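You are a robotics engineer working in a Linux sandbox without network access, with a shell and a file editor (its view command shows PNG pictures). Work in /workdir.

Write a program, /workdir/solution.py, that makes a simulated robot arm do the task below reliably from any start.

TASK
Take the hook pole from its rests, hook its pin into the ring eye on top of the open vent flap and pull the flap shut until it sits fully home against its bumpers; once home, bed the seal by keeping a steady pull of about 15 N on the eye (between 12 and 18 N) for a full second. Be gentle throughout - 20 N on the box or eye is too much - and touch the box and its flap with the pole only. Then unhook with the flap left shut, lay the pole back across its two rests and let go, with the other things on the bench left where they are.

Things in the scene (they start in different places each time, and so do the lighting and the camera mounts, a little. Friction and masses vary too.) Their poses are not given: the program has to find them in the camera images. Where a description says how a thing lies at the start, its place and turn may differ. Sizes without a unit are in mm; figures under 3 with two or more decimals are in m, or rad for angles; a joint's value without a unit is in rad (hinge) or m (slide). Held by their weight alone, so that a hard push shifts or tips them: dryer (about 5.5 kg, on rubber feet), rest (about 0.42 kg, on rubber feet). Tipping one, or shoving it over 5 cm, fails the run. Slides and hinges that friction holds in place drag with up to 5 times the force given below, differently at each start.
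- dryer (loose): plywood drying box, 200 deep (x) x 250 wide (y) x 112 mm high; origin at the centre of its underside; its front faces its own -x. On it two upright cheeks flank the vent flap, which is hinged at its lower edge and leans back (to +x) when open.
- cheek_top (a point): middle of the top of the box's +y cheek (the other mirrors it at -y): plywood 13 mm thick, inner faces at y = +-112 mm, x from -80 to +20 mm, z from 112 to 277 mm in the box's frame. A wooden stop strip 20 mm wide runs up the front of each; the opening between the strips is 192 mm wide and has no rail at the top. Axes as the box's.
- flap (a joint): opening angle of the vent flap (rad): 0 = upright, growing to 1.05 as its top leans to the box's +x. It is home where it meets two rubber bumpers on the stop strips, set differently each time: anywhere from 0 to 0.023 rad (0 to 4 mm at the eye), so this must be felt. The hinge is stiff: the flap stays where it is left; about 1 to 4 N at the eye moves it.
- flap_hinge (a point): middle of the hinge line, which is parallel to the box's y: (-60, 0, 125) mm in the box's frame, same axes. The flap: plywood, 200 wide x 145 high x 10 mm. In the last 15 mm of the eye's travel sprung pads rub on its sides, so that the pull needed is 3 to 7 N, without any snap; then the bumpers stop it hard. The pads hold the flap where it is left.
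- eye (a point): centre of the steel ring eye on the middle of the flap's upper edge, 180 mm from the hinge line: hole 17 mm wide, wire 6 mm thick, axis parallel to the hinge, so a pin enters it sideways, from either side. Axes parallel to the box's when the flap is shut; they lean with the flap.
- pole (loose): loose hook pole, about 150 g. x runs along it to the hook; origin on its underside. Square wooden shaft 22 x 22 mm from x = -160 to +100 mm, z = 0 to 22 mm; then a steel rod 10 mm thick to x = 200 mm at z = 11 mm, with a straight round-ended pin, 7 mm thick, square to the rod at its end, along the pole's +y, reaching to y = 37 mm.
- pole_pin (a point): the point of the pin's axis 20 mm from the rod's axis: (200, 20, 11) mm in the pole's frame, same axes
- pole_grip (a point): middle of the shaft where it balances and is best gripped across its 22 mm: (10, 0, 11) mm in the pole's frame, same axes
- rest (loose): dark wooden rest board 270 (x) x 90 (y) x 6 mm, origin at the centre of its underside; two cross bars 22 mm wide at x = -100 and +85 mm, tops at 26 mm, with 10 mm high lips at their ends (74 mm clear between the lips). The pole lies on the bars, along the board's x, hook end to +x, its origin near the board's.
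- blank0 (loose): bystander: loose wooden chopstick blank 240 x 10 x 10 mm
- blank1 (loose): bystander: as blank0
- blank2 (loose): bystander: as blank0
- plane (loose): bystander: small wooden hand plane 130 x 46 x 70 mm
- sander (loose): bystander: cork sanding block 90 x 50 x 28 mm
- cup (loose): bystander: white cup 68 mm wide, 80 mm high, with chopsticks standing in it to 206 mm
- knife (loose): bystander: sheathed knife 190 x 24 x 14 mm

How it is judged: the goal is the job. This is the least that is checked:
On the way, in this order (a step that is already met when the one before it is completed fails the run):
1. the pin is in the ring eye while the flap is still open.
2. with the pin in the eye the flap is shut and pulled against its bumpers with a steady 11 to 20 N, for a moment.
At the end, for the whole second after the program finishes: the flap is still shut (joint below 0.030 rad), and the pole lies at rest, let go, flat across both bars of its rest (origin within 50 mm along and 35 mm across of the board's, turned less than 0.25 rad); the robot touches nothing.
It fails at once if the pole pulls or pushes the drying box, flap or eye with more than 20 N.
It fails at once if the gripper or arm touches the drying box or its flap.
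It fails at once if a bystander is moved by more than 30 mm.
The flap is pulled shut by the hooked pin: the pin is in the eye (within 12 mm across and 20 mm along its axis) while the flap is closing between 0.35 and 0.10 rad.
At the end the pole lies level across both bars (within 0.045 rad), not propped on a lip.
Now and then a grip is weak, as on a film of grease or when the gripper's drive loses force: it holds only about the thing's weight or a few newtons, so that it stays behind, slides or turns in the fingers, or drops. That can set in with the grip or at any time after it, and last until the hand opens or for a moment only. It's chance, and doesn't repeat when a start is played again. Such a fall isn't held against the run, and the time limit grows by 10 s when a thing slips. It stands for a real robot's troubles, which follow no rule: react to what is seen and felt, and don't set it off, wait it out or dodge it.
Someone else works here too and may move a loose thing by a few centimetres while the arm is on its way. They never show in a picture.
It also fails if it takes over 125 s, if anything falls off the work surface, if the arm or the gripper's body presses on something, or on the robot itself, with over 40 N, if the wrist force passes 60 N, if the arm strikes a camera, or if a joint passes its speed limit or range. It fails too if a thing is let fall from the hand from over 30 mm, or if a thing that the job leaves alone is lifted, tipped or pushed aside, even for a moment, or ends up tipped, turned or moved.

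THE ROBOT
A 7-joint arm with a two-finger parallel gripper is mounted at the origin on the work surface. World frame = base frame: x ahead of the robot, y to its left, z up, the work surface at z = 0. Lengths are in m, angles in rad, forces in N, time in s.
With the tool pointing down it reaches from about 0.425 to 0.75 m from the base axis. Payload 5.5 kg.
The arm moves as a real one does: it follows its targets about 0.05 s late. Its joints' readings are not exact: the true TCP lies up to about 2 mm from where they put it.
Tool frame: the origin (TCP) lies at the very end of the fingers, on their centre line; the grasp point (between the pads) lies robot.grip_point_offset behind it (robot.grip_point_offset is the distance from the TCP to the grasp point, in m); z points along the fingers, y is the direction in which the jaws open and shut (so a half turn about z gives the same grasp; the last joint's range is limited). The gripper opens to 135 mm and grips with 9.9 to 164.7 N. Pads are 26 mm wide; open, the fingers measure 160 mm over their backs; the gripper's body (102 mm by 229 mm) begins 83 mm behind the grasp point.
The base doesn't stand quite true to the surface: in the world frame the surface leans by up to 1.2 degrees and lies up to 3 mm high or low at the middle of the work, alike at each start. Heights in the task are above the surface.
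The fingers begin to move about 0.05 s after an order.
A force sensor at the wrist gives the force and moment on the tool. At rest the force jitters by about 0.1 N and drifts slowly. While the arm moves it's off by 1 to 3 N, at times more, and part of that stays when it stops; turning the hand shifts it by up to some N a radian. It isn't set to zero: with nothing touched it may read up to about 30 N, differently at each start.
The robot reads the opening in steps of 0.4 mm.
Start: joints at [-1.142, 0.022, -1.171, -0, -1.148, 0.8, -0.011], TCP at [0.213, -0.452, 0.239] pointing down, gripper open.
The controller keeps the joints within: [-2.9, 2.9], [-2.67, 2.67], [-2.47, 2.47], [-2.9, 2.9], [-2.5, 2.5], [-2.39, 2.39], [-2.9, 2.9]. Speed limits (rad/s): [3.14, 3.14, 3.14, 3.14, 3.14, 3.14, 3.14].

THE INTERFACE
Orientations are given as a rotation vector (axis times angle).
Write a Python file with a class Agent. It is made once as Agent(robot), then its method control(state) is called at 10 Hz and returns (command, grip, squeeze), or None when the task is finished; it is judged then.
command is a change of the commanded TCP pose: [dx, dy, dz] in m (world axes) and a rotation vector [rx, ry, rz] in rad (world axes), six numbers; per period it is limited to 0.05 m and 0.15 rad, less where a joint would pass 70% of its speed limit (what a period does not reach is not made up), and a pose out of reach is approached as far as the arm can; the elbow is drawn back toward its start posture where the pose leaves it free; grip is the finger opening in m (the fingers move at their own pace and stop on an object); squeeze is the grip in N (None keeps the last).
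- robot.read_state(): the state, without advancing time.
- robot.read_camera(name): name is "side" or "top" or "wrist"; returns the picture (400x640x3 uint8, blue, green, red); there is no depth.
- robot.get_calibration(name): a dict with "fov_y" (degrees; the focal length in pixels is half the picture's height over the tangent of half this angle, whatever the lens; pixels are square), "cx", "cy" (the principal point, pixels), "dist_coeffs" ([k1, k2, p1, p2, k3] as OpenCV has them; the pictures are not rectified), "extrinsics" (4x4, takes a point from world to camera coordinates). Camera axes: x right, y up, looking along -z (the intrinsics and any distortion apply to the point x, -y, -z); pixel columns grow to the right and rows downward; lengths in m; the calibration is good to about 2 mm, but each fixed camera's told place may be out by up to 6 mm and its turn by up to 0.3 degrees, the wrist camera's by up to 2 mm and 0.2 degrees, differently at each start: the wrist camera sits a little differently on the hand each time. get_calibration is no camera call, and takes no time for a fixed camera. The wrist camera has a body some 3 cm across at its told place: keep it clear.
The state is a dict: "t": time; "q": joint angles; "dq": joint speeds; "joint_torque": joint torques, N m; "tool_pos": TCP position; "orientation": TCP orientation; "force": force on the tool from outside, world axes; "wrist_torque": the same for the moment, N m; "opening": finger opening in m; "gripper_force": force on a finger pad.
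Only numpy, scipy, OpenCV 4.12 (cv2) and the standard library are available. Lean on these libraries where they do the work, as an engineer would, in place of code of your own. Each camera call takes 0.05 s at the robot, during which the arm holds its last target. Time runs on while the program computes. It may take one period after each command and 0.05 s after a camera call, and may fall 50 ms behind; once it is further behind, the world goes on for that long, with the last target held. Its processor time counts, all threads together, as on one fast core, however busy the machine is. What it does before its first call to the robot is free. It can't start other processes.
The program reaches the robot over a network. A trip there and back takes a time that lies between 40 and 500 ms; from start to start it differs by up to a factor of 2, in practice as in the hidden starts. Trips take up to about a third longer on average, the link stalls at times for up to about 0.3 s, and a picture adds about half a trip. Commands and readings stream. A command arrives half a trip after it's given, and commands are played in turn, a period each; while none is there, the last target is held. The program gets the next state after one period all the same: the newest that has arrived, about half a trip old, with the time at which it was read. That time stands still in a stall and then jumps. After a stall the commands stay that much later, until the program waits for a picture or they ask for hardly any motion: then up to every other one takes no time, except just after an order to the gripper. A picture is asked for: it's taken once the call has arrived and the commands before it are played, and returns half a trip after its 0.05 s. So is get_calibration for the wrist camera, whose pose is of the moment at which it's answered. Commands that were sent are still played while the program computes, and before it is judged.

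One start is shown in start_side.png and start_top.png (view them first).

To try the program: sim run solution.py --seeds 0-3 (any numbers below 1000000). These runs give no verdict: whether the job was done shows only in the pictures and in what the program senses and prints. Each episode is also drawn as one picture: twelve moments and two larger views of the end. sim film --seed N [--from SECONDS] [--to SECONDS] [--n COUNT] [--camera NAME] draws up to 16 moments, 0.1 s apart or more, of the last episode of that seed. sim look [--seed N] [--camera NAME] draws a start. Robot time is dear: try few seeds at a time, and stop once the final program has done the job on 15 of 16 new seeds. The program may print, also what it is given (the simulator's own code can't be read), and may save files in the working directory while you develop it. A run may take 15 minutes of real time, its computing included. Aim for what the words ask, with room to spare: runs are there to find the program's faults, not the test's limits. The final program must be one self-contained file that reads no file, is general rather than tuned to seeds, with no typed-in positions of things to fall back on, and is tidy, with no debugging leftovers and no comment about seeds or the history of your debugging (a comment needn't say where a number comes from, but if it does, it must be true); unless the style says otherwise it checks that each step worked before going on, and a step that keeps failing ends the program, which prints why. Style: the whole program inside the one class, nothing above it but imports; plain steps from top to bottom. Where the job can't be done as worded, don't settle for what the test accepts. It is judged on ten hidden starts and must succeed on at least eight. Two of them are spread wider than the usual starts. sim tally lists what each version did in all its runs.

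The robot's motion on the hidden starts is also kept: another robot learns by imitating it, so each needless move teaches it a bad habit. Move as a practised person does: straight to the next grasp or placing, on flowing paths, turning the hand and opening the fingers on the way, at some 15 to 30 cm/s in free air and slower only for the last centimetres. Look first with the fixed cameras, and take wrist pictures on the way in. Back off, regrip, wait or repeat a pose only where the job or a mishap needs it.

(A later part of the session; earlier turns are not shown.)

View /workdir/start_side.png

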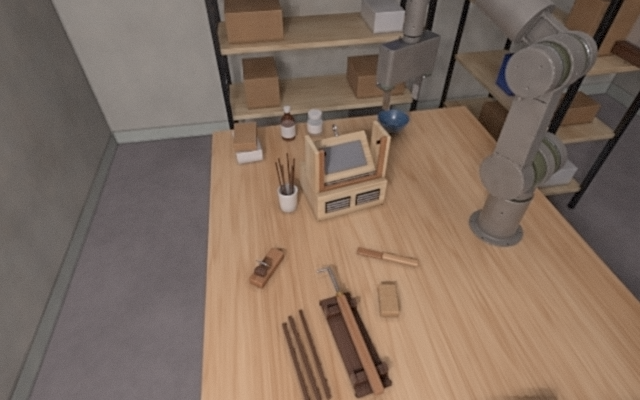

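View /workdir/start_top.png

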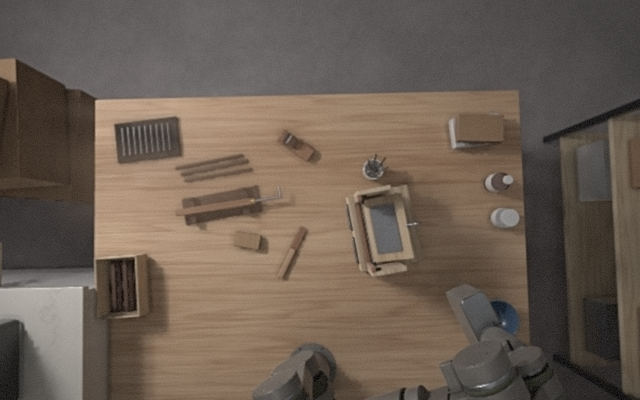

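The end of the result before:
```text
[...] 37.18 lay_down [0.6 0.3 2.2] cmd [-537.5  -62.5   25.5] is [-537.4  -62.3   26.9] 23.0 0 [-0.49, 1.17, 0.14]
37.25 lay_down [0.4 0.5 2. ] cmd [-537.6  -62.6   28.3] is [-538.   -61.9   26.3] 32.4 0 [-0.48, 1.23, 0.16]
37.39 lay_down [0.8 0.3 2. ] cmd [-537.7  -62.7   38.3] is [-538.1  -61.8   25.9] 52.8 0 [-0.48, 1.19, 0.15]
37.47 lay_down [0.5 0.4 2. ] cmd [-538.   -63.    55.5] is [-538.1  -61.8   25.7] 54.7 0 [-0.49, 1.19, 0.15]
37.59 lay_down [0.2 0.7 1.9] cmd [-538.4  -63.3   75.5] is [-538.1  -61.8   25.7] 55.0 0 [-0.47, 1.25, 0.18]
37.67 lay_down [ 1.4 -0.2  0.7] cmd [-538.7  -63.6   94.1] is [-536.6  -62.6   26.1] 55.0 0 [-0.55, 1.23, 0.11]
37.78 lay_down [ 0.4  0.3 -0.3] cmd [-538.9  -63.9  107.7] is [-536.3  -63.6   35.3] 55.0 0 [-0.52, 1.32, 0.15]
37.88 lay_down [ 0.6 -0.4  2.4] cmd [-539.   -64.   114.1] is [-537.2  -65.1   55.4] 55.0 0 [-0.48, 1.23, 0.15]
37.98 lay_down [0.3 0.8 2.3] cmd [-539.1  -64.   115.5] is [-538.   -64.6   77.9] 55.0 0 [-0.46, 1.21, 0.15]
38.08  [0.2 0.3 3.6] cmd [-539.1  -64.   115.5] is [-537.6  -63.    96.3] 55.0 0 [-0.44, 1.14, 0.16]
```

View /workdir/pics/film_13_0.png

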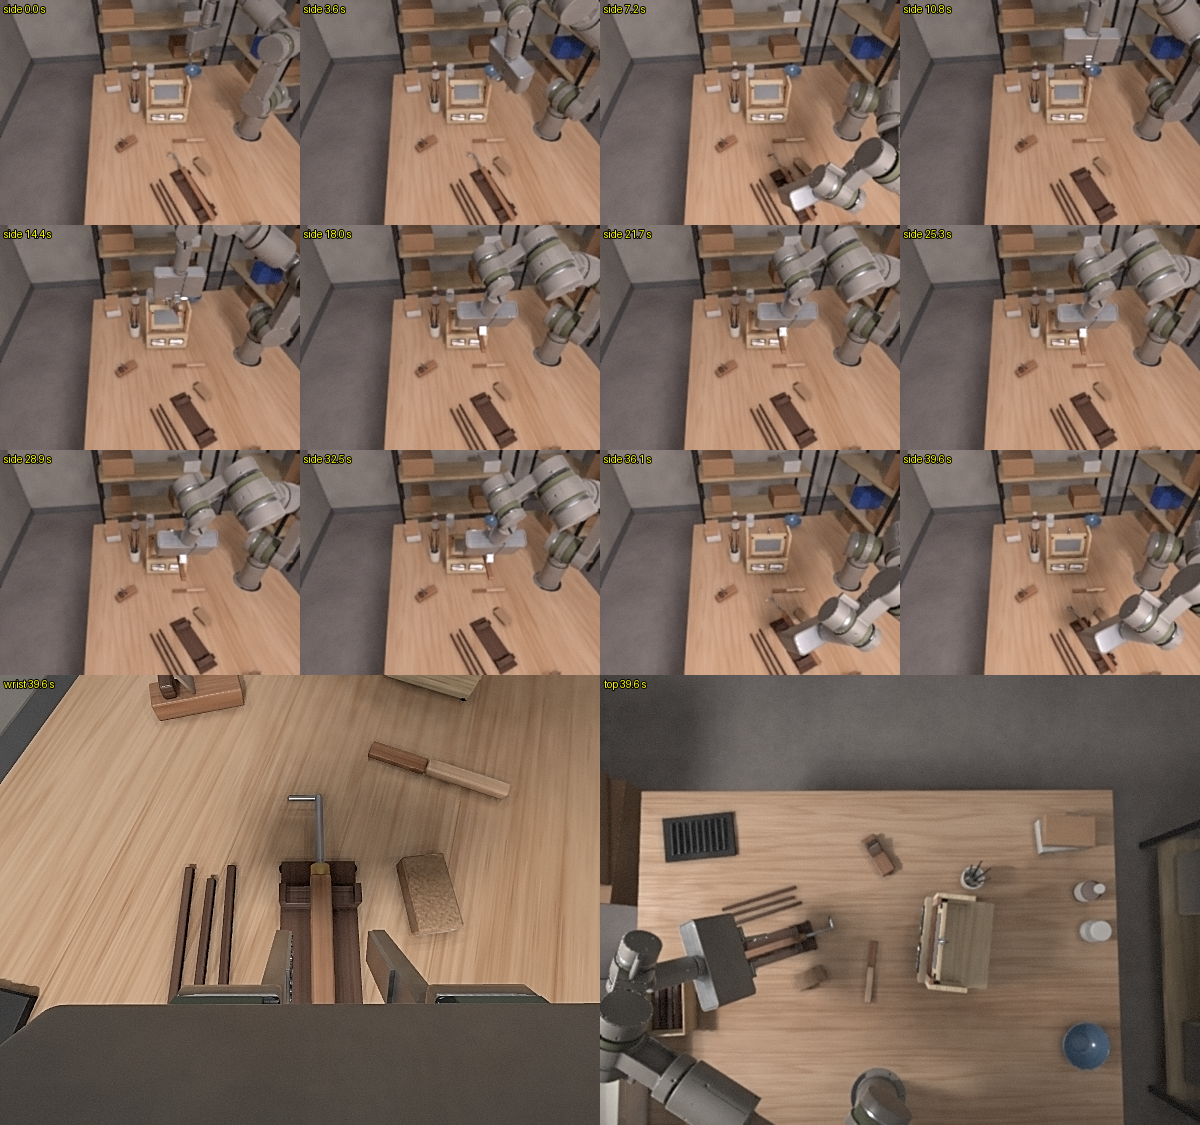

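```bash
cd /workdir; cat > ov.py <<'E'
from off import *
def views(k):
    D=load(k);cal,wc=D['cal'][0];out=[]
    for i,(n,im,st) in enumerate(D['pics']):
        A=solution.Agent(Fake({n:(im,cal[n]),'state':st}));A.wrist_camera=wc;A.wrist_calibration=cal['wrist']
        v=drain(A.wrist_view()) if n=='wrist' else A.make_view(im,cal[n],np.linalg.inv(cal[n]['extrinsics']))
        F=[(getattr(A,f[1]+'_model'),solution.SimpleNamespace(pose=f[2],angle=f[3],quality=f[4]),f[1]) for f in D['fits'] if f[0]==i and f[1]!='?']
        out.append((A,v,F,n,st))
    return out
if __name__=='__main__':
    ims=[]
    for k in sys.argv[2:]:
      for A,v,F,n,st in views(k):
        if n!='wrist' : continue
        if sys.argv[1]=='zoom':
            if 'dryer' not in [f[2] for f in F]: continue
            im=draw(A,v,[f[:2] for f in F],8);ims.append(im[:640,260*8:380*8])
        else: ims.append(cv2.putText(draw(A,v,[f[:2] for f in F],2,(640,600)),f"{k} {st['t']:.1f}",(5,590),0,.7,(255,255,255),2))
    tile(ims,2 if sys.argv[1]=='zoom' else 3)
E
python3 ov.py zoom 0
```

View /workdir/z.png

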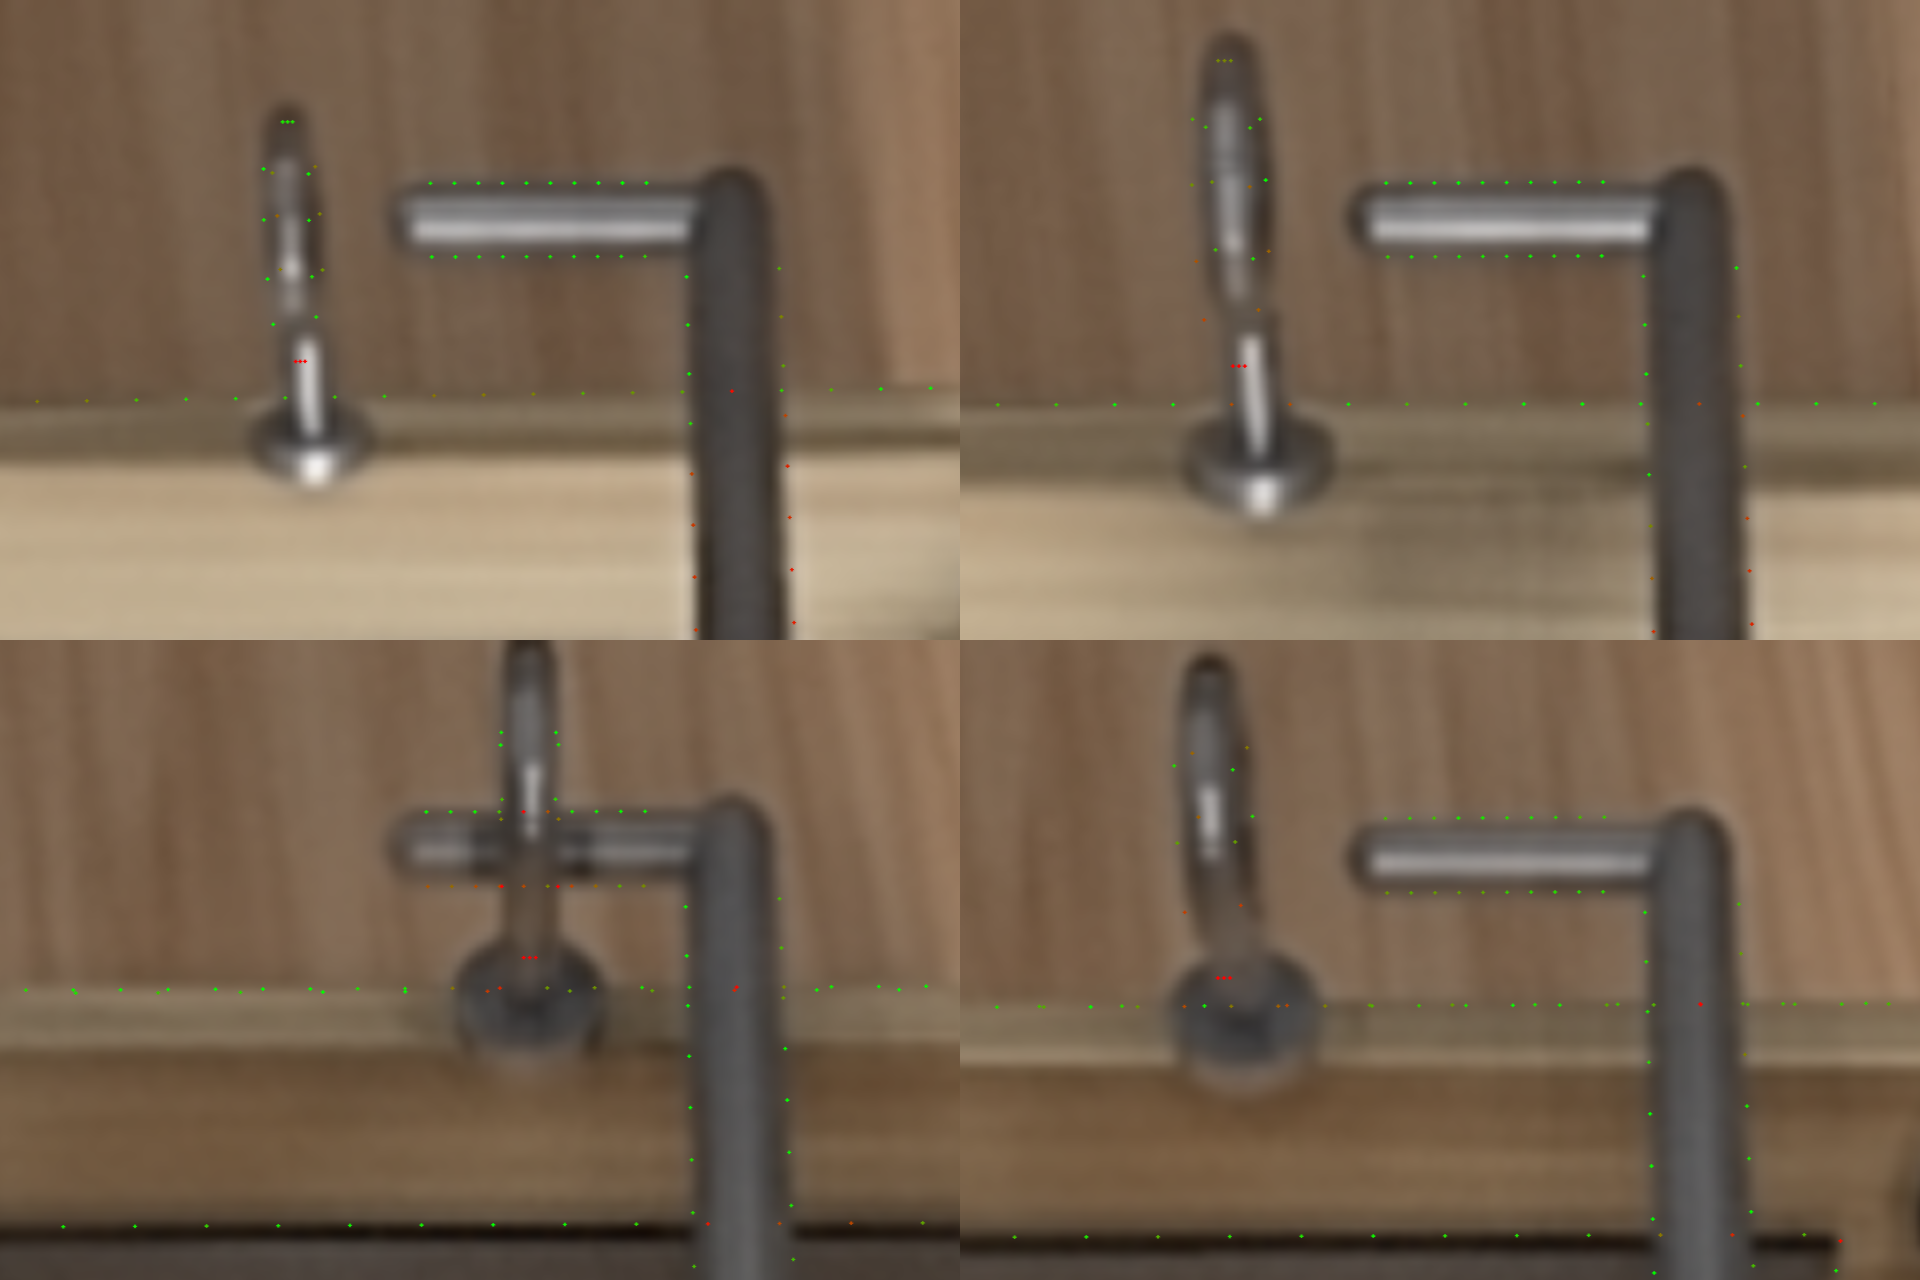

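```bash
cd /workdir; python3 - <<'E'
s=open('solution.py').read()
a=s.index("    PERIOD = 0.1");b=s.index("    def best_fit(")
new='''    PERIOD = 0.1
    TRIES = 7
    SPEED = 0.28
    SQUEEZE = 140.0
    OPENING = 0.058
    SEAL_FORCE = 14.8
    STIFFNESS = 5000.0                         # N/m of commanded travel against the bumpers, taken on the high side
    SHOULDER = np.array([0.0, 0.0, 0.2785])
    HAND_LENGTH = 0.415                        # from the wrist's last bending joint to the TCP
    REACH = 0.85                               # from the shoulder to that joint, short of a straight arm
    HINGE = np.array([-0.060, 0.0, 0.125])
    EYE = np.array([-0.060, 0.0, 0.3075])
    PIN = np.array([0.190, 0.020, 0.0])
    FERRULE = np.array([0.090, 0.0, 0.011])
    PLAY = 0.005                               # of the pin in the eye, from its centre
    ASIDE = 0.031                              # slide along the pin that takes it out of the eye
    ON_REST = np.array([0.010, 0.0, 0.037])    # the pole's place in the rest's frame
    GREY, PLY, RED, DARK, LIGHT, STEEL = range(6)

    class Mishap(Exception):
        """A step did not work."""

    def __init__(self, robot):
        cv2.setNumThreads(1)
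        self.build_models()
        self.bench = self.frame((0, 0, 0.0068), (0.0142, 0.0135, 0))    # the surface, as it leans against the base
        self.robot = robot
        self.wrist_calibration = robot.get_calibration('wrist')
        self.state = robot.read_state()
        self.start = self.target = self.hand()
        self.wrist_camera = np.linalg.inv(self.wrist_calibration['extrinsics'] @ self.start)
        self.trail = deque([self.target[:3, 3]] * 15, 15)    # the last commanded places, newest first
        self.lag = 6                                         # periods until a command shows in the state
        self.opening, self.squeeze = self.state['opening'], self.SQUEEZE
        self.dryer = self.rest = self.pole = None
        self.held = None                                     # the pole in the tool frame, while it is gripped
        self.slipped = self.hooked = self.sealed = False
        self.steps = self.job()

    def control(self, state):
        self.state = state
        command = next(self.steps, None)
        return None if command is None else (command, self.opening, self.squeeze)

    # ---------------------------------------------------------------- the job

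    def job(self):
        for _ in range(self.TRIES):
            try:
                yield from self.work()
                print('Done: the flap is shut, its seal is bedded and the pole is back on its rest.')
                return
            except self.Mishap as mishap:
                print(f"At {self.state['t']:.1f} s: {mishap}.")
                yield from self.brake()
        print('Giving up: that was one mishap too many.')

    def work(self):
        """Does what is still to be done. After a mishap it first gets clear, and renews a grip that slipped."""
        if self.rest is None:
            self.survey()
        if self.hooked:
            yield from self.back_out()
        if self.held is not None and self.slipped and not self.sealed:
            yield from self.lay_down()
        if self.held is None:
            if self.pole is None:
                yield from self.find_pole()
            yield from self.look_at_pole()
            if self.sealed and self.lies_on_rest(self.pole.pose):
                return
            yield from self.take_pole()
        if not self.sealed:
            yield from self.hook_eye()
            yield from self.pull_shut()
            yield from self.bed_seal()
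            yield from self.unhook()
        yield from self.lay_down()

    def survey(self):
        """Finds the box, the rest and the pole with the fixed cameras."""
        views = self.fixed_views()
        guesses = self.search(self.dryer_model, views, [(pose, 0.75) for pose in self.turns], self.places, keep=4, thin=3)
        self.dryer = self.best_fit(self.dryer_model, views, guesses, self.spread(.05, .05, .001, .002, .002, .2, .3))
        self.require(self.dryer.quality > 0.28, 'the drying box is not to be seen')
        guesses = self.search(self.rest_model, views, [(pose, 0) for pose in self.turns[:18]], self.places, keep=3, thin=2)
        rest = self.best_fit(self.rest_model, views[:1], guesses, self.spread(.05, .05, .001, .002, .002, .2))
        self.require(rest.quality > 0.35, 'the rest is not to be seen')
        ways = rest.pose, rest.pose @ self.frame(rotvec=(0, 0, np.pi))
        poles = [self.pole_on(way, views) for way in ways]
        rest.pose, self.pole = max(zip(ways, poles), key=lambda pair: pair[1].quality)
        self.require(self.pole.quality > 0.2, 'the pole is not on its rest')
        self.rest = rest

    def look_at_pole(self):
        """Brings the open hand above the pole and finds it from there."""
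        self.opening, self.squeeze = self.OPENING, self.SQUEEZE
        guess, self.pole = self.pole, None
        above = self.reachable(self.frame(guess.pose[:3, 0] * -0.03 + (0, 0, 0.13)) @ self.grasp_for(guess.pose))
        yield from self.travel(*self.route(self.target, above))
        view = yield from self.wrist_view()
        if self.lies_on_rest(guess.pose, margin=2):
            self.see_rest(view, 0.004)
            pole = self.pole_on(self.rest.pose, [view])
        else:
            pole = self.pole_near(guess.pose, [view], 0.03)
            self.require(pole.quality > 0.25, 'the pole is not where it was seen')
            yield from self.travel((self.reachable(self.raised(self.grasp_for(pole.pose), 0.06)), 0.15))
            pole = self.pole_near(pole.pose, [view, (yield from self.wrist_view())], 0.01)
        self.require(pole.quality > 0.3, 'the pole is not where it was seen')
        self.pole = pole

    def take_pole(self):
        """Grips the pole and lifts it off."""
        grasp = self.grasp_for(self.pole.pose)
        yield from self.travel((self.raised(grasp, 0.035), 0.2), (grasp, 0.08))
        self.opening = 0.0
        for _ in range(20):
            yield from self.step(self.target)
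            if self.state['gripper_force'] > 0.5 * self.SQUEEZE:
                break
        if self.state['gripper_force'] < 0.5 * self.SQUEEZE or not 0.018 < self.state['opening'] < 0.026:
            yield from self.let_go()
            raise self.Mishap('the fingers did not close firmly on the shaft')
        self.held = self.gripped = np.linalg.solve(self.hand(), self.pole.pose)
        self.grip_spread = self.pole.spread + self.spread(.0007, .003, .0007, .01, .003, .02)
        self.slipped = False

    def hook_eye(self):
        """Carries the pole to the flap, lines the pin up beside the eye and slides it in."""
        self.choose_roll(self.held)
        yield from self.carry_to(self.short_of_eye())
        view = yield from self.wrist_view()
        self.check_grip(view)
        dryer = self.locate(self.dryer_model, [view], self.dryer.pose, self.dryer.angle, 0.06, 0.2,
                            self.spread(.02, .02, .003, .005, .005, .1, .1))
        if dryer.quality < 0.4:
            self.rest = None
            raise self.Mishap('the drying box is not where it was seen')
        self.dryer = dryer
        self.choose_roll(self.held)
        yield from self.travel((self.hooked_hand(self.dryer.angle, aside=self.ASIDE), 0.15))
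        self.hooked = True
        view = yield from self.wrist_view()
        self.check_grip(view)
        self.see_flap(view, self.dryer.angle)
        self.zero = self.state['force']
        yield from self.travel((self.hooked_hand(self.dryer.angle, aside=self.ASIDE - 0.005), 0.03),
                               (self.hooked_hand(self.dryer.angle), 0.035), limit=7)

    def pull_shut(self):
        """Draws the flap a little way, sees that it follows, and swings it to just short of the bumpers."""
        start, short = self.dryer.angle, 0.04
        if start > short + 0.1:
            yield from self.travel((self.hooked_hand(start - 0.05, lead=self.PLAY), 0.04), limit=15)
            view = yield from self.wrist_view()
            self.check_grip(view)
            self.see_flap(view, start - 0.04)
            self.require(self.dryer.angle < start - 0.015, 'the flap does not follow the pin')
            start -= 0.05
        if start > short:
            angles = np.linspace(start, short, 13)[1:]
            yield from self.travel(*[(self.hooked_hand(angle, lead=self.PLAY), 0.09 if angle > 0.1 else 0.04)
                                     for angle in angles], limit=16)
        self.dryer.angle = min(start, short)

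    def bed_seal(self):
        """Feels for the bumpers and holds the pull. Travel still on its way counts as force to come."""
        start, axes = self.target, self.dryer.pose[:3, :3]
        drawn, lift, since = [0.0] * (self.lag + 2), 0.0, None
        for _ in range(200):
            before = self.state['t']
            yield from self.step(self.frame(axes @ (-drawn[-1], 0, lift)) @ start)
            now, force = self.state['t'], (self.state['force'] - self.zero) @ axes
            pull = np.linalg.norm(force) * np.sign(force[0])
            since = (since or now) if abs(pull - self.SEAL_FORCE) < 1.6 else None
            if since and now - since > 1.3:
                return
            advance = 0.0
            if now > before and abs(pull - self.SEAL_FORCE) > 0.4:
                wanted = min((self.SEAL_FORCE - pull) / self.STIFFNESS, 0.0018)
                advance = 0.5 * (wanted - (drawn[-1] - drawn[-self.lag - 1]))
                advance = max(advance, 0) if wanted > 0 else min(advance, 0)
                lift = np.clip(lift + 4e-5 * force[2], -0.003, 0.003)
            drawn.append(drawn[-1] + advance)
            if drawn[-1] > 0.18 * self.dryer.angle + 0.014:
                break
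        self.slipped = True
        raise self.Mishap('the pull does not build up')

    def unhook(self):
        """Eases off, slides the pin out and sees that the flap stayed shut."""
        back = -self.dryer.pose[:3, 0]
        eased = self.frame(back * (back @ (self.hand() - self.target)[:3, 3] - self.PLAY + 0.0005)) @ self.target
        self.sealed = True
        yield from self.travel((eased, 0.015), (self.slid_out(eased), 0.06))
        view = yield from self.wrist_view()
        self.see_held(view)
        self.see_flap(view, 0.01)
        self.sealed = self.dryer.angle < 0.04
        self.require(self.sealed, 'the flap did not stay shut')
        self.hooked = False

    def lay_down(self):
        """Carries the pole to its rest, sets it on the bars, lets go and sees that it lies there."""
        yield from self.carry_to(self.reachable(self.raised(self.placing_hand(), 0.11)))
        view = yield from self.wrist_view()
        self.see_held(view)
        self.see_rest(view, 0.001)
        place = self.raised(self.placing_hand(), 0.004 if self.slipped else 0.0012)
        if self.slipped:
            self.squeeze = 12.0    # loose enough for the bars to level the pole
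        yield from self.travel((self.raised(place, 0.02), 0.18), (place, 0.04))
        yield from self.let_go()
        view = yield from self.wrist_view()
        self.see_rest(view, 0.001)
        self.pole = self.pole_on(self.rest.pose, [view])
        self.require(self.pole.quality > 0.3 and self.lies_on_rest(self.pole.pose), 'the pole does not lie well on its rest')

    def let_go(self):
        self.opening, self.held = self.OPENING, None
        for _ in range(20):
            yield from self.step(self.target)
            if self.state['opening'] > 0.03:
                break
        yield from self.travel((self.reachable(self.raised(self.target, 0.11)), 0.2))

    # ---------------------------------------------------------------- after a mishap

    def back_out(self):
        """Takes the pin out of the eye, or away from it, and the hand away from the flap."""
        view = yield from self.wrist_view()
        self.see_held(view)
        self.see_flap(view, None)
        pin = self.carry(np.linalg.solve(self.dryer.pose, view.hand @ self.held), self.PIN)
        eye = self.carry(self.flap_frame(self.dryer.angle), self.EYE)
        if abs(pin[1]) < 0.024:
            slide = (self.held - self.gripped)[:3, 3] @ self.held[:3, 0]
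            if slide > 0.012 and np.linalg.norm((pin - eye)[::2]) < 0.012:
                # The eye pushes a pole that slid back to its balance, so that it won't swing down when unhooked.
                angle = self.dryer.angle
                yield from self.travel((self.hooked_pole(angle, lead=-self.PLAY) @ np.linalg.inv(self.gripped), 0.03))
                yield from self.travel((self.hooked_pole(angle) @ np.linalg.inv(self.gripped), 0.03))
            elif np.linalg.norm((pin - eye)[::2]) < 0.012:
                yield from self.travel((self.frame(self.dryer.pose[:3, :3] @ ((eye - pin) * (1, 0, 1))) @ self.target, 0.03))
            yield from self.travel((self.slid_out(self.target), 0.05))
        self.hooked = False
        yield from self.travel((self.reachable(self.target @ self.frame(-0.1 * self.sight())), 0.15))

    def find_pole(self):
        """Looks for a fallen pole with the fixed cameras, from out of their way."""
        self.opening = self.OPENING
        clear = self.frame((0, 0, max(0.36 - self.target[2, 3], 0.03))) @ self.target
        yield from self.travel((self.reachable(clear), 0.2), *self.route(self.reachable(clear), self.raised(self.start, 0.12)))
        views = self.fixed_views()
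        guesses = [(pose @ self.frame((0, 0, 0.02), (roll, 0, 0)), 0) for pose in self.turns for roll in (0, np.pi)]
        guesses = self.search(self.pole_model, views[:1], guesses, self.places, keep=5, thin=2)
        pole = max((self.pole_near(pose, views, 0.01) for pose, _ in guesses), key=lambda found: found.quality)
        self.require(pole.quality > 0.25, 'the pole is not to be seen')
        self.pole = pole

    def require(self, condition, complaint):
        if not condition:
            raise self.Mishap(complaint)

    # ---------------------------------------------------------------- where the hand goes

    def stretch(self, hand):
        """From the shoulder to the wrist, for a pose of the hand."""
        return hand[:3, 3] - self.HAND_LENGTH * hand[:3, 2] - self.SHOULDER

    def reachable(self, hand):
        """The pose, drawn level toward the base if it is too far out."""
        x, y, z = self.stretch(hand)
        share = min(np.sqrt(max(self.REACH ** 2 - z ** 2, 0.01)) / np.hypot(x, y) - 1, 0)
        return self.frame((x * share, y * share, 0)) @ hand

    def face_up(self, pole):
        """The half turn about the pole's length, if any, that brings it the right way up."""
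        return self.frame(rotvec=(0 if pole[2, 2] > 0 else np.pi, 0, 0))

    def grasp_for(self, pole):
        """The hand's pose on a lying pole. Far out, it leans less and grips nearer the hook to keep that in view."""
        self.flip = self.face_up(pole)
        sink = max(0.021 - np.linalg.solve(self.bench, pole)[2, 3], 0)    # keeps the fingertips off the bench
        for lean in np.radians(np.arange(35, -1, -5)):
            ahead = max(self.PIN[0] - 0.135 / (np.cos(lean) - 0.22 * np.sin(lean)), 0)
            grip = (self.frame((0, 0, -self.robot.grip_point_offset), (np.pi, 0, 0))
                    @ self.frame(rotvec=(0, lean, 0)) @ self.frame((-ahead, 0, -sink)) @ self.flip)
            hands = [self.raised(place @ np.linalg.inv(grip), 0.04)
                     for place in (pole, self.rest.pose @ self.frame(self.ON_REST) @ self.flip)]
            if self.choose_roll(grip) and all(np.linalg.norm(self.stretch(hand)) < self.REACH for hand in hands):
                break
        return pole @ np.linalg.inv(grip)

    def choose_roll(self, held):
        """Rolls the pole toward the base, no more than it takes to reach the end of the pull."""
        for self.roll in np.radians(np.arange(0, 25, 3)):
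            hand = self.hooked_pole(0, lead=0.015) @ np.linalg.inv(held)
            if np.linalg.norm(self.stretch(hand)) < self.REACH - 0.01:
                return True
        return False

    def hooked_pole(self, angle, lead=0.0, aside=0.0):
        """The pole with its pin in the eye, `lead` ahead along the pull and `aside` back along the pin.

        Its nose is down over the open flap, to keep the hand above the cheeks, and it ends level, along the pull.
        """
        eye = self.carry(self.flap_frame(angle), self.EYE - (lead, 0, 0))
        return (self.dryer.pose @ self.frame(eye, (0, 0.5 * angle, 0)) @ self.frame(rotvec=(self.roll, 0, 0))
                @ self.flip @ self.frame(-self.PIN - (0, aside, 0)))

    def hooked_hand(self, angle, lead=0.0, aside=0.0):
        return self.hooked_pole(angle, lead, aside) @ np.linalg.inv(self.held)

    def sight(self):
        """The direction from the wrist camera to the pin, in the tool frame."""
        line = self.carry(self.gripped, self.PIN) - self.wrist_camera[:3, 3]
        return line / np.linalg.norm(line)

    def short_of_eye(self):
        return self.reachable(self.hooked_hand(self.dryer.angle, aside=self.ASIDE) @ self.frame(-0.095 * self.sight()))

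    def slid_out(self, hand):
        return hand @ self.frame(-self.ASIDE * self.held[:3, 1])

    def placing_hand(self):
        """The hand's pose with the pole on the bars. It follows a pole that turned in the fingers only so far."""
        turn = Rotation.from_matrix(self.gripped[:3, :3].T @ self.held[:3, :3]).as_rotvec()[1]
        held = self.gripped
        if self.slipped:
            pivot = np.linalg.solve(self.held, (0, 0, -self.robot.grip_point_offset, 1))[:3]
            held = self.held @ self.frame(pivot, (0, np.clip(turn, -0.15, 0.7) - turn, 0)) @ self.frame(-pivot)
        return self.rest.pose @ self.frame(self.ON_REST) @ self.flip @ np.linalg.inv(held)

    def lies_on_rest(self, pole, margin=1):
        """Whether the pole lies along the bars, between their lips."""
        local = np.linalg.solve(self.rest.pose, pole)
        ends = self.carry(local, np.array([[-0.11, 0, 0], [0.075, 0, 0]]))
        return (local[0, 0] > 0.9 and abs(local[0, 3] - self.ON_REST[0]) < 0.035 * margin
                and (np.abs(ends[:, 1]) < 0.024 * margin).all() and (np.abs(ends[:, 2] - self.ON_REST[2]) < 0.007 * margin).all())

    def route(self, start, goal, depth=3):
        """Legs to the goal: straight, but bent upward where the fingers or the pin would pass low by the box."""
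        poses = self.between(start, goal, np.linspace(0, 1, 25)[1:-1])
        tip, height = (np.zeros(3), 0.35) if self.held is None else (self.carry(self.held, self.PIN), 0.31)
        x, y, z = np.array([self.carry(np.linalg.solve(self.dryer.pose, pose), tip) for pose in poses]).T
        lack = np.select([(np.abs(x) < 0.16) & (np.abs(y) < 0.19), np.hypot(x, y) < 0.25], [height, 0.24]) - z
        if lack.max() < 0.01 or depth == 0:
            return [(goal, self.SPEED)]
        via = self.reachable(self.raised(poses[lack.argmax()], lack.max()))
        return self.route(start, via, depth - 1) + self.route(via, goal, depth - 1)

    # ---------------------------------------------------------------- moving

    def carry_to(self, goal):
        """Carries the pole, first straight up if it is low."""
        low = max(0.10 - np.linalg.solve(self.bench, self.target @ self.held)[2, 3], 0)
        lifted = self.reachable(self.raised(self.target, low)) if low else self.target
        yield from self.travel((lifted, 0.15), *self.route(lifted, goal))

    def travel(self, *legs, limit=None):
        """Follows legs (pose, speed) in one flowing move, with rounded corners and a soft start and stop."""
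        poses = np.array([self.target] + [pose for pose, _ in legs])
        speeds = np.array([speed for _, speed in legs])
        turns = Rotation.from_matrix(poses[:, :3, :3])
        durations = np.maximum(np.linalg.norm(np.diff(poses[:, :3, 3], axis=0), axis=1) / speeds,
                               (turns[1:] * turns[:-1].inv()).magnitude() / 1.0)
        knots = np.r_[0, np.cumsum(durations + 1e-4)]
        turn_at = Slerp(knots, turns)
        window = np.hanning(9 if speeds.max() > 0.2 else 6)[1:-1]
        window /= window.sum()
        for tick in range(1, int(np.ceil(knots[-1] / self.PERIOD)) + len(window)):
            times = np.clip((tick - np.arange(len(window))) * self.PERIOD, 0, knots[-1])
            position = [window @ np.interp(times, knots, poses[:, k, 3]) for k in range(3)]
            yield from self.step(self.frame(position, turn_at(times).mean(window).as_rotvec()))
            if limit and np.linalg.norm(self.state['force'] - self.zero) > limit:
                yield from self.step(self.hand())
                raise self.Mishap('the pole met too much resistance')

    def step(self, pose):
        """Commands one period's move, then checks on the grip."""
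        yield self.command(pose)
        gaps = np.linalg.norm(np.array(self.trail) - self.state['tool_pos'], axis=1)
        nearest = gaps.argmin()
        if 0 < nearest < len(gaps) - 1 and min(gaps[nearest - 1], gaps[nearest + 1]) > 0.004:
            self.lag = max(nearest + 1, 4)
        if self.held is None:
            return
        if self.state['opening'] < 0.015:
            if np.linalg.solve(self.pole.pose, self.hand() @ self.held)[2, 3] ** 2 > 0.12 ** 2 or self.hooked:
                self.pole = None
            self.held, self.hooked = None, False
            raise self.Mishap('the pole slipped out of the fingers')
        if self.state['gripper_force'] < 0.3 * self.SQUEEZE and not self.slipped:
            self.slipped = True
            self.require(self.sealed, 'the gripper lost its force')

    def brake(self):
        stride = self.trail[0] - self.trail[1]
        if np.linalg.norm(stride) > 0.01 and not self.hooked:
            for share in (0.6, 0.3, 0.1):
                yield self.command(self.frame(share * stride) @ self.target)

    def command(self, pose):
        """The command that takes the commanded pose to the given one."""
        turn = Rotation.from_matrix(pose[:3, :3] @ self.target[:3, :3].T).as_rotvec()
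        command = np.r_[pose[:3, 3] - self.target[:3, 3], turn]
        self.target = pose
        self.trail.appendleft(pose[:3, 3])
        return command

    def hand(self):
        return self.frame(self.state['tool_pos'], self.state['orientation'])

    # ---------------------------------------------------------------- looking

    def fixed_views(self):
        views = []
        for name in ('top', 'side'):
            calibration = self.robot.get_calibration(name)
            views.append(self.make_view(self.robot.read_camera(name), calibration, np.linalg.inv(calibration['extrinsics'])))
        return views

    def wrist_view(self):
        """A picture from the hand at rest, with the parts of it that the hand hides."""
        yield from self.step(self.target)
        picture = self.robot.read_camera('wrist')
        self.state = self.robot.read_state()
        if np.linalg.norm((self.hand() - self.target)[:3, 3]) > 0.005:    # a late reading, or a pose not reached
            for _ in range(6):
                yield from self.step(self.target)
            if np.linalg.norm((self.hand() - self.target)[:3, 3]) > 0.005:
                self.target = self.hand()
        hand, half = self.hand(), self.state['opening'] / 2
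        view = self.make_view(picture, self.wrist_calibration, hand @ self.wrist_camera)
        view.hiding = [(hand, np.array([[(-0.031, 0.031), (-0.14, 0.14), (-0.19, -0.094)],
                                        [(-0.015, 0.015), (half - 0.002, half + 0.018), (-0.08, 0.002)],
                                        [(-0.015, 0.015), (-half - 0.018, 0.002 - half), (-0.08, 0.002)]]))]
        view.hand = hand
        return view

    def check_grip(self, view):
        self.see_held(view)
        self.require(not self.slipped, 'the pole moved in the fingers')

    def see_held(self, view):
        """Finds the pole in the fingers, where it can slide, sink and turn about the pads."""
        gripped = view.hand @ self.gripped
        pole = self.fit(self.pole_model, [view], gripped, 0, self.grip_spread)
        guesses = [(gripped @ self.frame(rotvec=(0, pitch, 0)), 0) for pitch in np.arange(-0.3, 1.3, 0.05) * self.flip[1, 1]]
        found = []
        for guess in guesses:
            shifts = self.grid(np.arange(-0.03, 0.12, 0.004), [0], np.arange(-0.012, 0.013, 0.006)) @ guess[0][:3, :3].T
            found += self.scores(self.pole_model, [view], [guess], shifts)
        guesses = [guess[1:] for guess in sorted(found, key=lambda guess: -guess[0])[:3]]
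        loose = self.best_fit(self.pole_model, [view], guesses, self.spread(.01, .003, .006, .01, .05, .02))
        if loose.quality > pole.quality + 0.03 and self.seen_shift(view, gripped, loose.pose) > 0.004:
            pole, self.slipped = loose, True
        elif self.seen_shift(view, gripped, pole.pose) > 0.005:
            self.slipped = True
        self.held = np.linalg.solve(view.hand, pole.pose)
        view.hiding.append((pole.pose, self.pole_bulk))

    def seen_shift(self, view, before, after):
        """How far the pin or the ferrule moved across the line of sight."""
        marks = np.array([self.PIN, self.FERRULE])
        old, new = (self.carry(pose, marks) - view.camera[:3, 3] for pose in (before, after))
        return (np.linalg.norm(np.cross(old, new), axis=1) / np.linalg.norm(new, axis=1)).max()

    def see_flap(self, view, angle):
        """Refines the box's pose and the flap's angle, near the given angle or, without one, at any."""
        guesses = [(self.dryer.pose, angle)]
        if angle is None:
            guesses = [(self.dryer.pose, angle) for angle in np.arange(0, 1.06, 0.05)]
            guesses = self.search(self.dryer_model, [view], guesses, np.zeros((1, 3)), keep=4)
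        dryer = self.best_fit(self.dryer_model, [view], guesses, self.spread(.0015, .0015, .001, .003, .003, .005, .05))
        if dryer.quality < 0.4:
            dryer = self.locate(self.dryer_model, [view], *guesses[0], 0.05, 0.15, self.spread(.02, .02, .002, .003, .003, .1, .1))
        self.require(dryer.quality > 0.35, 'the flap is not to be seen')
        self.dryer = dryer

    def see_rest(self, view, height_spread):
        rest = self.locate(self.rest_model, [view], self.rest.pose, 0, 0.06, 0.25,
                           self.spread(.02, .02, height_spread, .003, .003, .1))
        self.require(rest.quality > 0.3, 'the rest is not where it was seen')
        self.rest = rest

    def pole_on(self, rest, views):
        """Finds the pole lying on the bars."""
        return self.locate(self.pole_model, views, rest @ self.frame(self.ON_REST) @ self.flip, 0, 0.045, 0.2,
                           self.spread(.02, .02, .0015, .004, .004, .1))

    def pole_near(self, pose, views, shift):
        """Finds a pole that may lie on the bench or across something."""
        steps = np.arange(-shift, shift + 1e-6, 0.005)
        guesses = [(pose @ self.frame(rotvec=(0, pitch, yaw)), 0) for pitch in (-0.1, -0.05, 0, 0.05, 0.1) for yaw in (-0.06, 0, 0.06)]
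        height = np.linalg.solve(self.bench, pose)[2, 3]
        shifts = self.grid(steps, steps, np.arange(0.011, 0.06, 0.008) - height)
        return self.best_fit(self.pole_model, views, self.search(self.pole_model, views, guesses, shifts, keep=3),
                             self.spread(.02, .02, .006, .02, .04, .1))

    def locate(self, model, views, pose, angle, shift, turn, spread):
        """Finds a thing within a shift and a turn, on its own ground plane, of a pose."""
        steps = np.arange(-shift, shift + 1e-6, 0.005)
        guesses = [(pose @ self.frame(rotvec=(0, 0, yaw)), angle) for yaw in np.arange(-turn, turn + 1e-6, 0.05)]
        guesses = self.search(model, views, guesses, self.grid(steps, steps, [0]) @ pose[:3, :3].T, keep=2)
        return self.best_fit(model, views, guesses, spread)

'''
s=s[:a]+new+s[b:]
s=s.replace("from types import","from collections import deque\nfrom types import")
s=s.replace('''        """Scores the contrast across the outline for every guess (pose, flap angle) at every shift; gives the best."""
''','''        """The best few of the guesses (pose, flap angle), each at its best shift."""
        found = self.scores(model, views, guesses, shifts, thin)
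        return [guess[1:] for guess in sorted(found, key=lambda guess: -guess[0])[:keep]]

    def scores(self, model, views, guesses, shifts, thin=1):
        """For each guess, the shift with the most contrast across the outline: (score, pose, flap angle)."""
''')
s=s.replace("@ pose, angle))\n        return [guess[1:] for guess in sorted(found, key=lambda guess: -guess[0])[:keep]]","@ pose, angle))\n        return found")
s=s.replace("        self.robot = robot\n","""        self.turns = [self.bench @ self.frame(rotvec=(0, 0, yaw)) for yaw in np.radians(np.arange(0, 360, 10))]
        self.places = self.grid(np.arange(0.28, 0.8, 0.012), np.arange(-0.5, 0.56, 0.012), [0]) @ self.bench[:3, :3].T
        self.flip = np.eye(4)                                # a half turn, should the pole land upside down
        self.robot = robot
""")
s=s.replace("305 - 11.5","307.5 - 11.5").replace("((-60, -1, 305), (-60, 1, 305), 14.5, 3,","((-60, -1, 307.5), (-60, 1, 307.5), 14.5, 6,")
s=s.replace("def model(blocks, rods=()):","def model(blocks, rods=(), fewest=0):").replace("add(a, b, round((np.linalg.norm(b - a) + 0.006) / 0.01), axes","add(a, b, max(round(np.linalg.norm(b - a) / 0.01), fewest), axes")
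s=s.replace("3.5, 10, self.STEEL, False)])","3.5, 10, self.STEEL, False)], fewest=10)")
open('solution.py','w').write(s)
s=open('wrap.txt').read()
s=s.replace("'travel','wrist_view','tick','settle'","'work','travel','wrist_view','step','carry_to'").replace("s.HINGE+(0,0,.18)","s.EYE").replace("s.hand()@s.held","s.hand()@s.gripped")
open('wrap.txt','w').write(s)
E
./mk.sh 1; sim run dev.py --seeds 1-3
```

```text
seed 1: ran (34.78 s, 1.26 s of it while the program computed)
  peaks (forces smoothed over 0.04 s; joint_speed as a share of its limit): {'wrist_N': 14.35, 'joint_speed': 0.42}
  printed:
    log 2
      0.2 dryer [ 617.7 -116.2   -0.2] [ -0.22   1.17 -56.88] a=0.648 q=0.52 eye=[ 649.  -162.2  269.2]
      0.2 rest [533.6 344.7   4.5] [ 1.   -0.52 71.18] a=0.000 q=0.78
      0.2 pole [554.1 398.3  43.3] [ 0.96 -0.51 73.67] a=0.000 q=0.30
      0.2 pole [531.5 320.9  42.4] [  -0.96    0.57 -106.33] a=0.000 q=0.34
    0.2 look_at_pole
      6.3 rest [538.4 334.9   5.9] [  -0.99    0.52 -108.63] a=0.000 q=0.63
      6.3 pole [535.3 317.8  43.8] [  -0.95    0.36 -106.53] a=0.000 q=0.53
    5.7 take_pole
    8.3 hook_eye
      11.8 pole [484.9  -3.  421.8] [ -0.02  19.53 -56.86] a=0.000 q=0.61 dpin=[-1.4  0.8  0.5] dgrip=[-1.4  0.6 -0.1]
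      11.8 pole [484.2  -3.7 411.3] [  0.11  17.37 -56.53] a=0.000 q=0.63 dpin=[ 2.1  0.9 -2.1] dgrip=[ 2.4 -0.3 -9.9]
      11.8 dryer [ 622.  -119.3   -3.4] [ -0.16   1.19 -56.53] a=0.649 q=0.61 eye=[ 653.5 -165.5  265.9]
      13.6 pole [512.2 -45.  329.8] [ -0.32  19.91 -56.6 ] a=0.000 q=0.59 dpin=[-1.2  0.9  0.3] dgrip=[-1.2  0.6 -0.3]
      13.6 pole [511.9 -46.1 313.2] [ -0.26  16.77 -56.43] a=0.000 q=0.63 dpin=[ 4.8  0.6 -4.7] dgrip=[  5.2  -0.1 -15.7]
      13.6 dryer [ 620.5 -119.7   -3.4] [ -0.13   1.24 -56.54] a=0.655 q=0.64 eye=[ 652.4 -166.8  265.1]
    14.8 pull_shut
      16.2 pole [530.4 -18.4 334.3] [ -0.19  18.72 -56.57] a=0.000 q=0.57 dpin=[-1.2  0.9 -0.2] dgrip=[-1.1  0.5 -0.6]
      16.2 pole [530.4 -19.6 318.9] [ -0.12  15.81 -56.46] a=0.000 q=0.61 dpin=[ 4.5  0.6 -4.9] dgrip=[  4.8  -0.1 -14.9]
      16.2 dryer [ 620.3 -119.8   -3. ] [ -0.19   1.22 -56.51] a=0.619 q=0.61 eye=[ 649.6 -162.4  269.6]
    18.1 bed_seal
    25.2 unhook
      27.1 pole [443.7  56.4 312. ] [ -0.11   2.49 -56.45] a=0.000 q=0.63 dpin=[-1.3  0.9  0.5] dgrip=[-1.3  0.5 -0.1]
      27.1 pole [446.2  51.5 297. ] [ -0.2   -0.54 -56.43] a=0.000 q=0.67 dpin=[ 4.6  0.4 -4.1] dgrip=[  4.9  -0.1 -14.7]
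      27.1 dryer [ 620.7 -119.5   -2.1] [ -0.28   1.24 -56.44] a=-0.010 q=0.57 eye=[591.5 -72.7 306.6]
    26.6 lay_down
      29.9 pole [537.2 325.6 151.3] [  -1.03    0.25 -108.74] a=0.000 q=0.43 dpin=[-1.4  0.3  0.7] dgrip=[-1.5  0.7 -0.1]
      29.9 pole [534.2 321.  137.3] [  -1.07   -2.81 -108.4 ] a=0.000 q=0.51 dpin=[ 3.6  0.1 -3.2] dgrip=[  4.   -0.4 -14. ]
      29.9 rest [537.6 334.3   6. ] [  -0.99    0.51 -108.49] a=0.000 q=0.55
    31.3 lay_down/let_go
    32.7 lay_down
      33.3 rest [539.6 335.5   6.1] [  -0.99    0.51 -108.4 ] a=0.000 q=0.60
      33.3 pole [536.4 324.4  44.3] [  -0.98    0.31 -108.41] a=0.000 q=0.54
    Done: the flap is shut, its seal is bedded and the pole is back on its rest.
    32.8 
    end; roll 0
seed 2: ran (36.93 s, 1.26 s of it while the program computed)
  peaks (forces smoothed over 0.04 s; joint_speed as a share of its limit): {'wrist_N': 17.82, 'joint_speed': 0.3}
  printed:
    log 1
      0.2 dryer [ 418.5 -161.4   -4. ] [  -0.95    0.54 -104.64] a=0.773 q=0.60 eye=[ 404.9 -230.2  250.8]
      0.2 rest [498.2 177.5   2.6] [ 0.68 -0.9  96.41] a=0.000 q=0.78
      0.2 pole [483.  245.5  40.6] [ 0.67 -0.9  97.03] a=0.000 q=0.32
      0.2 pole [493.2 166.2  39.3] [ -0.67   0.91 -82.68] a=0.000 q=0.41
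    0.2 look_at_pole
      6.6 rest [489.  177.9   3.7] [ -0.67   0.9  -83.31] a=0.000 q=0.68
      6.6 pole [484.3 165.7  41.2] [ -0.67   0.77 -82.26] a=0.000 q=0.53
    5.9 take_pole
    8.7 hook_eye
      12.0 pole [411.5 -11.4 414. ] [  -1.19   22.46 -105.31] a=0.000 q=0.42 dpin=[-0.7 -0.8  1.8] dgrip=[-0.8 -0.1  0.9]
      12.0 pole [410.7 -10.6 405.7] [  -1.1    20.66 -104.94] a=0.000 q=0.46 dpin=[ 1.7 -0.5 -0.1] dgrip=[ 1.9 -0.9 -6.9]
      12.0 dryer [ 409.6 -161.    -2.2] [  -1.05    0.61 -103.96] a=0.745 q=0.60 eye=[ 398.1 -226.7  256.2]
      13.9 pole [392.3 -44.  328.9] [  -1.02   22.03 -104.15] a=0.000 q=0.43 dpin=[-0.8 -0.3  1.9] dgrip=[-0.8 -0.2  0.9]
      13.9 pole [391.6 -43.3 319.9] [  -0.98   20.02 -103.85] a=0.000 q=0.48 dpin=[ 1.9 -0.2 -0.1] dgrip=[ 2.1 -1.  -7.6]
      13.9 dryer [ 409.9 -161.5   -1.8] [  -1.08    0.62 -103.95] a=0.741 q=0.60 eye=[ 398.7 -226.7  257.1]
    15.2 pull_shut
      16.6 pole [426.1 -39.7 332.7] [  -1.35   20.6  -104.5 ] a=0.000 q=0.42 dpin=[-0.5 -0.5  0.7] dgrip=[-0.5 -0.1  0.2]
      16.6 pole [424.7 -39.4 321.4] [  -1.08   18.42 -104.08] a=0.000 q=0.47 dpin=[ 3.4 -0.5 -2.6] dgrip=[  3.6  -1.3 -10.4]
      16.6 dryer [ 409.7 -161.2   -1.3] [  -1.07    0.63 -104.01] a=0.711 q=0.62 eye=[ 399.4 -222.5  261.3]
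    18.7 bed_seal
    27.2 unhook
      29.3 pole [425.9  88.6 312.1] [  -0.93    1.74 -104.13] a=0.000 q=0.46 dpin=[-0.6 -0.6  1.9] dgrip=[-0.7  0.2  1. ]
      29.3 pole [423.4  84.8 300.4] [  -0.96   -0.71 -103.73] a=0.000 q=0.53 dpin=[ 3.8 -0.7 -1.5] dgrip=[  4.   -1.1 -10.6]
      29.3 dryer [ 409.5 -161.6   -0.7] [  -1.14    0.65 -104.07] a=-0.007 q=0.59 eye=[ 429.5 -107.   307.4]
    28.7 lay_down
      31.9 pole [491.6 168.4 151.5] [ -0.53   0.8  -83.42] a=0.000 q=0.44 dpin=[-0.6 -0.7  1.7] dgrip=[-0.7 -0.   0.9]
      31.9 pole [491.3 165.8 144.6] [ -0.61  -0.72 -83.3 ] a=0.000 q=0.47 dpin=[ 1.9 -0.9 -0.2] dgrip=[ 2.  -0.6 -6. ]
      31.9 rest [489.3 174.7   3.6] [ -0.68   0.89 -83.48] a=0.000 q=0.61
    33.2 lay_down/let_go
    34.7 lay_down
      35.5 rest [488.9 176.9   3.8] [ -0.68   0.88 -83.54] a=0.000 q=0.63
      35.5 pole [490.6 164.1  41.6] [ -0.68   0.71 -83.47] a=0.000 q=0.54
    Done: the flap is shut, its seal is bedded and the pole is back on its rest.
    34.8 
    end; roll 0
seed 3: ran (33.07 s, 1.31 s of it while the program computed)
  peaks (forces smoothed over 0.04 s; joint_speed as a share of its limit): {'wrist_N': 14.57, 'joint_speed': 0.28}
  printed:
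    log 3
      0.1 dryer [ 483.2 -214.4   -2.5] [  -0.97    0.58 -104.71] a=0.554 q=0.58 eye=[ 478.  -253.2  277.3]
      0.1 rest [600.3 151.5   0.9] [ 0.96 -0.58 74.57] a=0.000 q=0.77
      0.1 pole [633.7 178.1  38.2] [ 1.01 -0.58 74.39] a=0.000 q=0.19
      0.1 pole [598.4 147.1  37. ] [  -0.94    0.61 -104.79] a=0.000 q=0.41
    0.1 look_at_pole
      6.1 rest [598.1 158.2   2.8] [  -0.96    0.58 -104.87] a=0.000 q=0.66
      6.1 pole [598.2 153.2  41. ] [  -0.94    0.38 -104.43] a=0.000 q=0.53
    5.6 take_pole
    8.1 hook_eye
      11.2 pole [488.1 -18.2 415.5] [  -1.08   16.25 -104.98] a=0.000 q=0.40 dpin=[-0.5 -1.4  1.4] dgrip=[-0.5 -1.4  0.6]
      11.2 pole [486.7 -18.5 404.9] [  -1.07   14.04 -104.61] a=0.000 q=0.48 dpin=[ 2.9 -1.4 -1.3] dgrip=[ 3.2 -2.5 -9.4]
      11.2 dryer [ 485.3 -207.5   -3. ] [  -0.95    0.83 -104.65] a=0.570 q=0.49 eye=[ 479.  -249.8  275. ]
      12.9 pole [475.8 -61.9 332.5] [  -0.92   17.27 -104.88] a=0.000 q=0.43 dpin=[-0.5 -1.6  1.4] dgrip=[-0.5 -1.9  0.8]
      12.9 pole [475.  -62.2 322.6] [  -1.01   15.26 -104.7 ] a=0.000 q=0.46 dpin=[ 2.8 -1.7 -1.2] dgrip=[ 3.  -2.4 -8.5]
      12.9 dryer [ 484.5 -207.8   -2. ] [  -0.92    0.79 -104.58] a=0.566 q=0.49 eye=[ 478.4 -249.3  276.4]
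    14.2 pull_shut
      15.6 pole [509.3 -56.1 335.6] [  -1.06   15.62 -104.92] a=0.000 q=0.39 dpin=[-0.6 -1.7  1.3] dgrip=[-0.6 -1.7  0.6]
      15.6 pole [508.2 -56.7 325.3] [  -1.08   13.46 -104.61] a=0.000 q=0.44 dpin=[ 2.8 -1.6 -1.3] dgrip=[ 3.  -2.5 -9.1]
      15.6 dryer [ 484.5 -207.9   -1.9] [  -0.93    0.74 -104.69] a=0.521 q=0.47 eye=[ 480.1 -242.4  281. ]
    17.3 bed_seal
    23.9 unhook
      25.9 pole [502.8  44.7 314.8] [  -0.82    1.93 -104.52] a=0.000 q=0.44 dpin=[-0.7 -1.5  1.8] dgrip=[-0.6 -2.1  1. ]
      25.9 pole [501.2  41.  303.9] [  -1.01   -0.33 -104.45] a=0.000 q=0.49 dpin=[ 3.6 -1.8 -1.5] dgrip=[ 3.8 -2.6 -9.8]
      25.9 dryer [ 484.8 -207.1   -1. ] [  -0.98    0.78 -104.61] a=-0.013 q=0.59 eye=[ 504.6 -152.1  307.3]
    25.4 lay_down
      28.2 pole [592.9 150.4 152.6] [  -0.67    0.43 -103.92] a=0.000 q=0.41 dpin=[-0.9 -0.7  2.7] dgrip=[-0.6 -3.5  1.7]
      28.2 pole [592.5 151.1 151.3] [  -0.98   -0.73 -103.58] a=0.000 q=0.41 dpin=[-1.7 -0.2  5.1] dgrip=[-1.2 -4.   0.4]
      28.2 rest [597.8 158.5   2.8] [  -0.96    0.58 -104.89] a=0.000 q=0.59
    29.6 lay_down/let_go
    30.9 lay_down
      31.6 rest [599.1 159.1   2.9] [  -0.96    0.57 -104.91] a=0.000 q=0.61
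      31.6 pole [596.3 149.4  41.3] [  -0.95    0.35 -104.82] a=0.000 q=0.55
    Done: the flap is shut, its seal is bedded and the pole is back on its rest.
    31.1 
    end; roll 0
seed 1 drawn, picture: /workdir/pics/film_16_1.png
seed 2 drawn, picture: /workdir/pics/film_16_2.png
seed 3 drawn, picture: /workdir/pics/film_16_3.png
3 run
```

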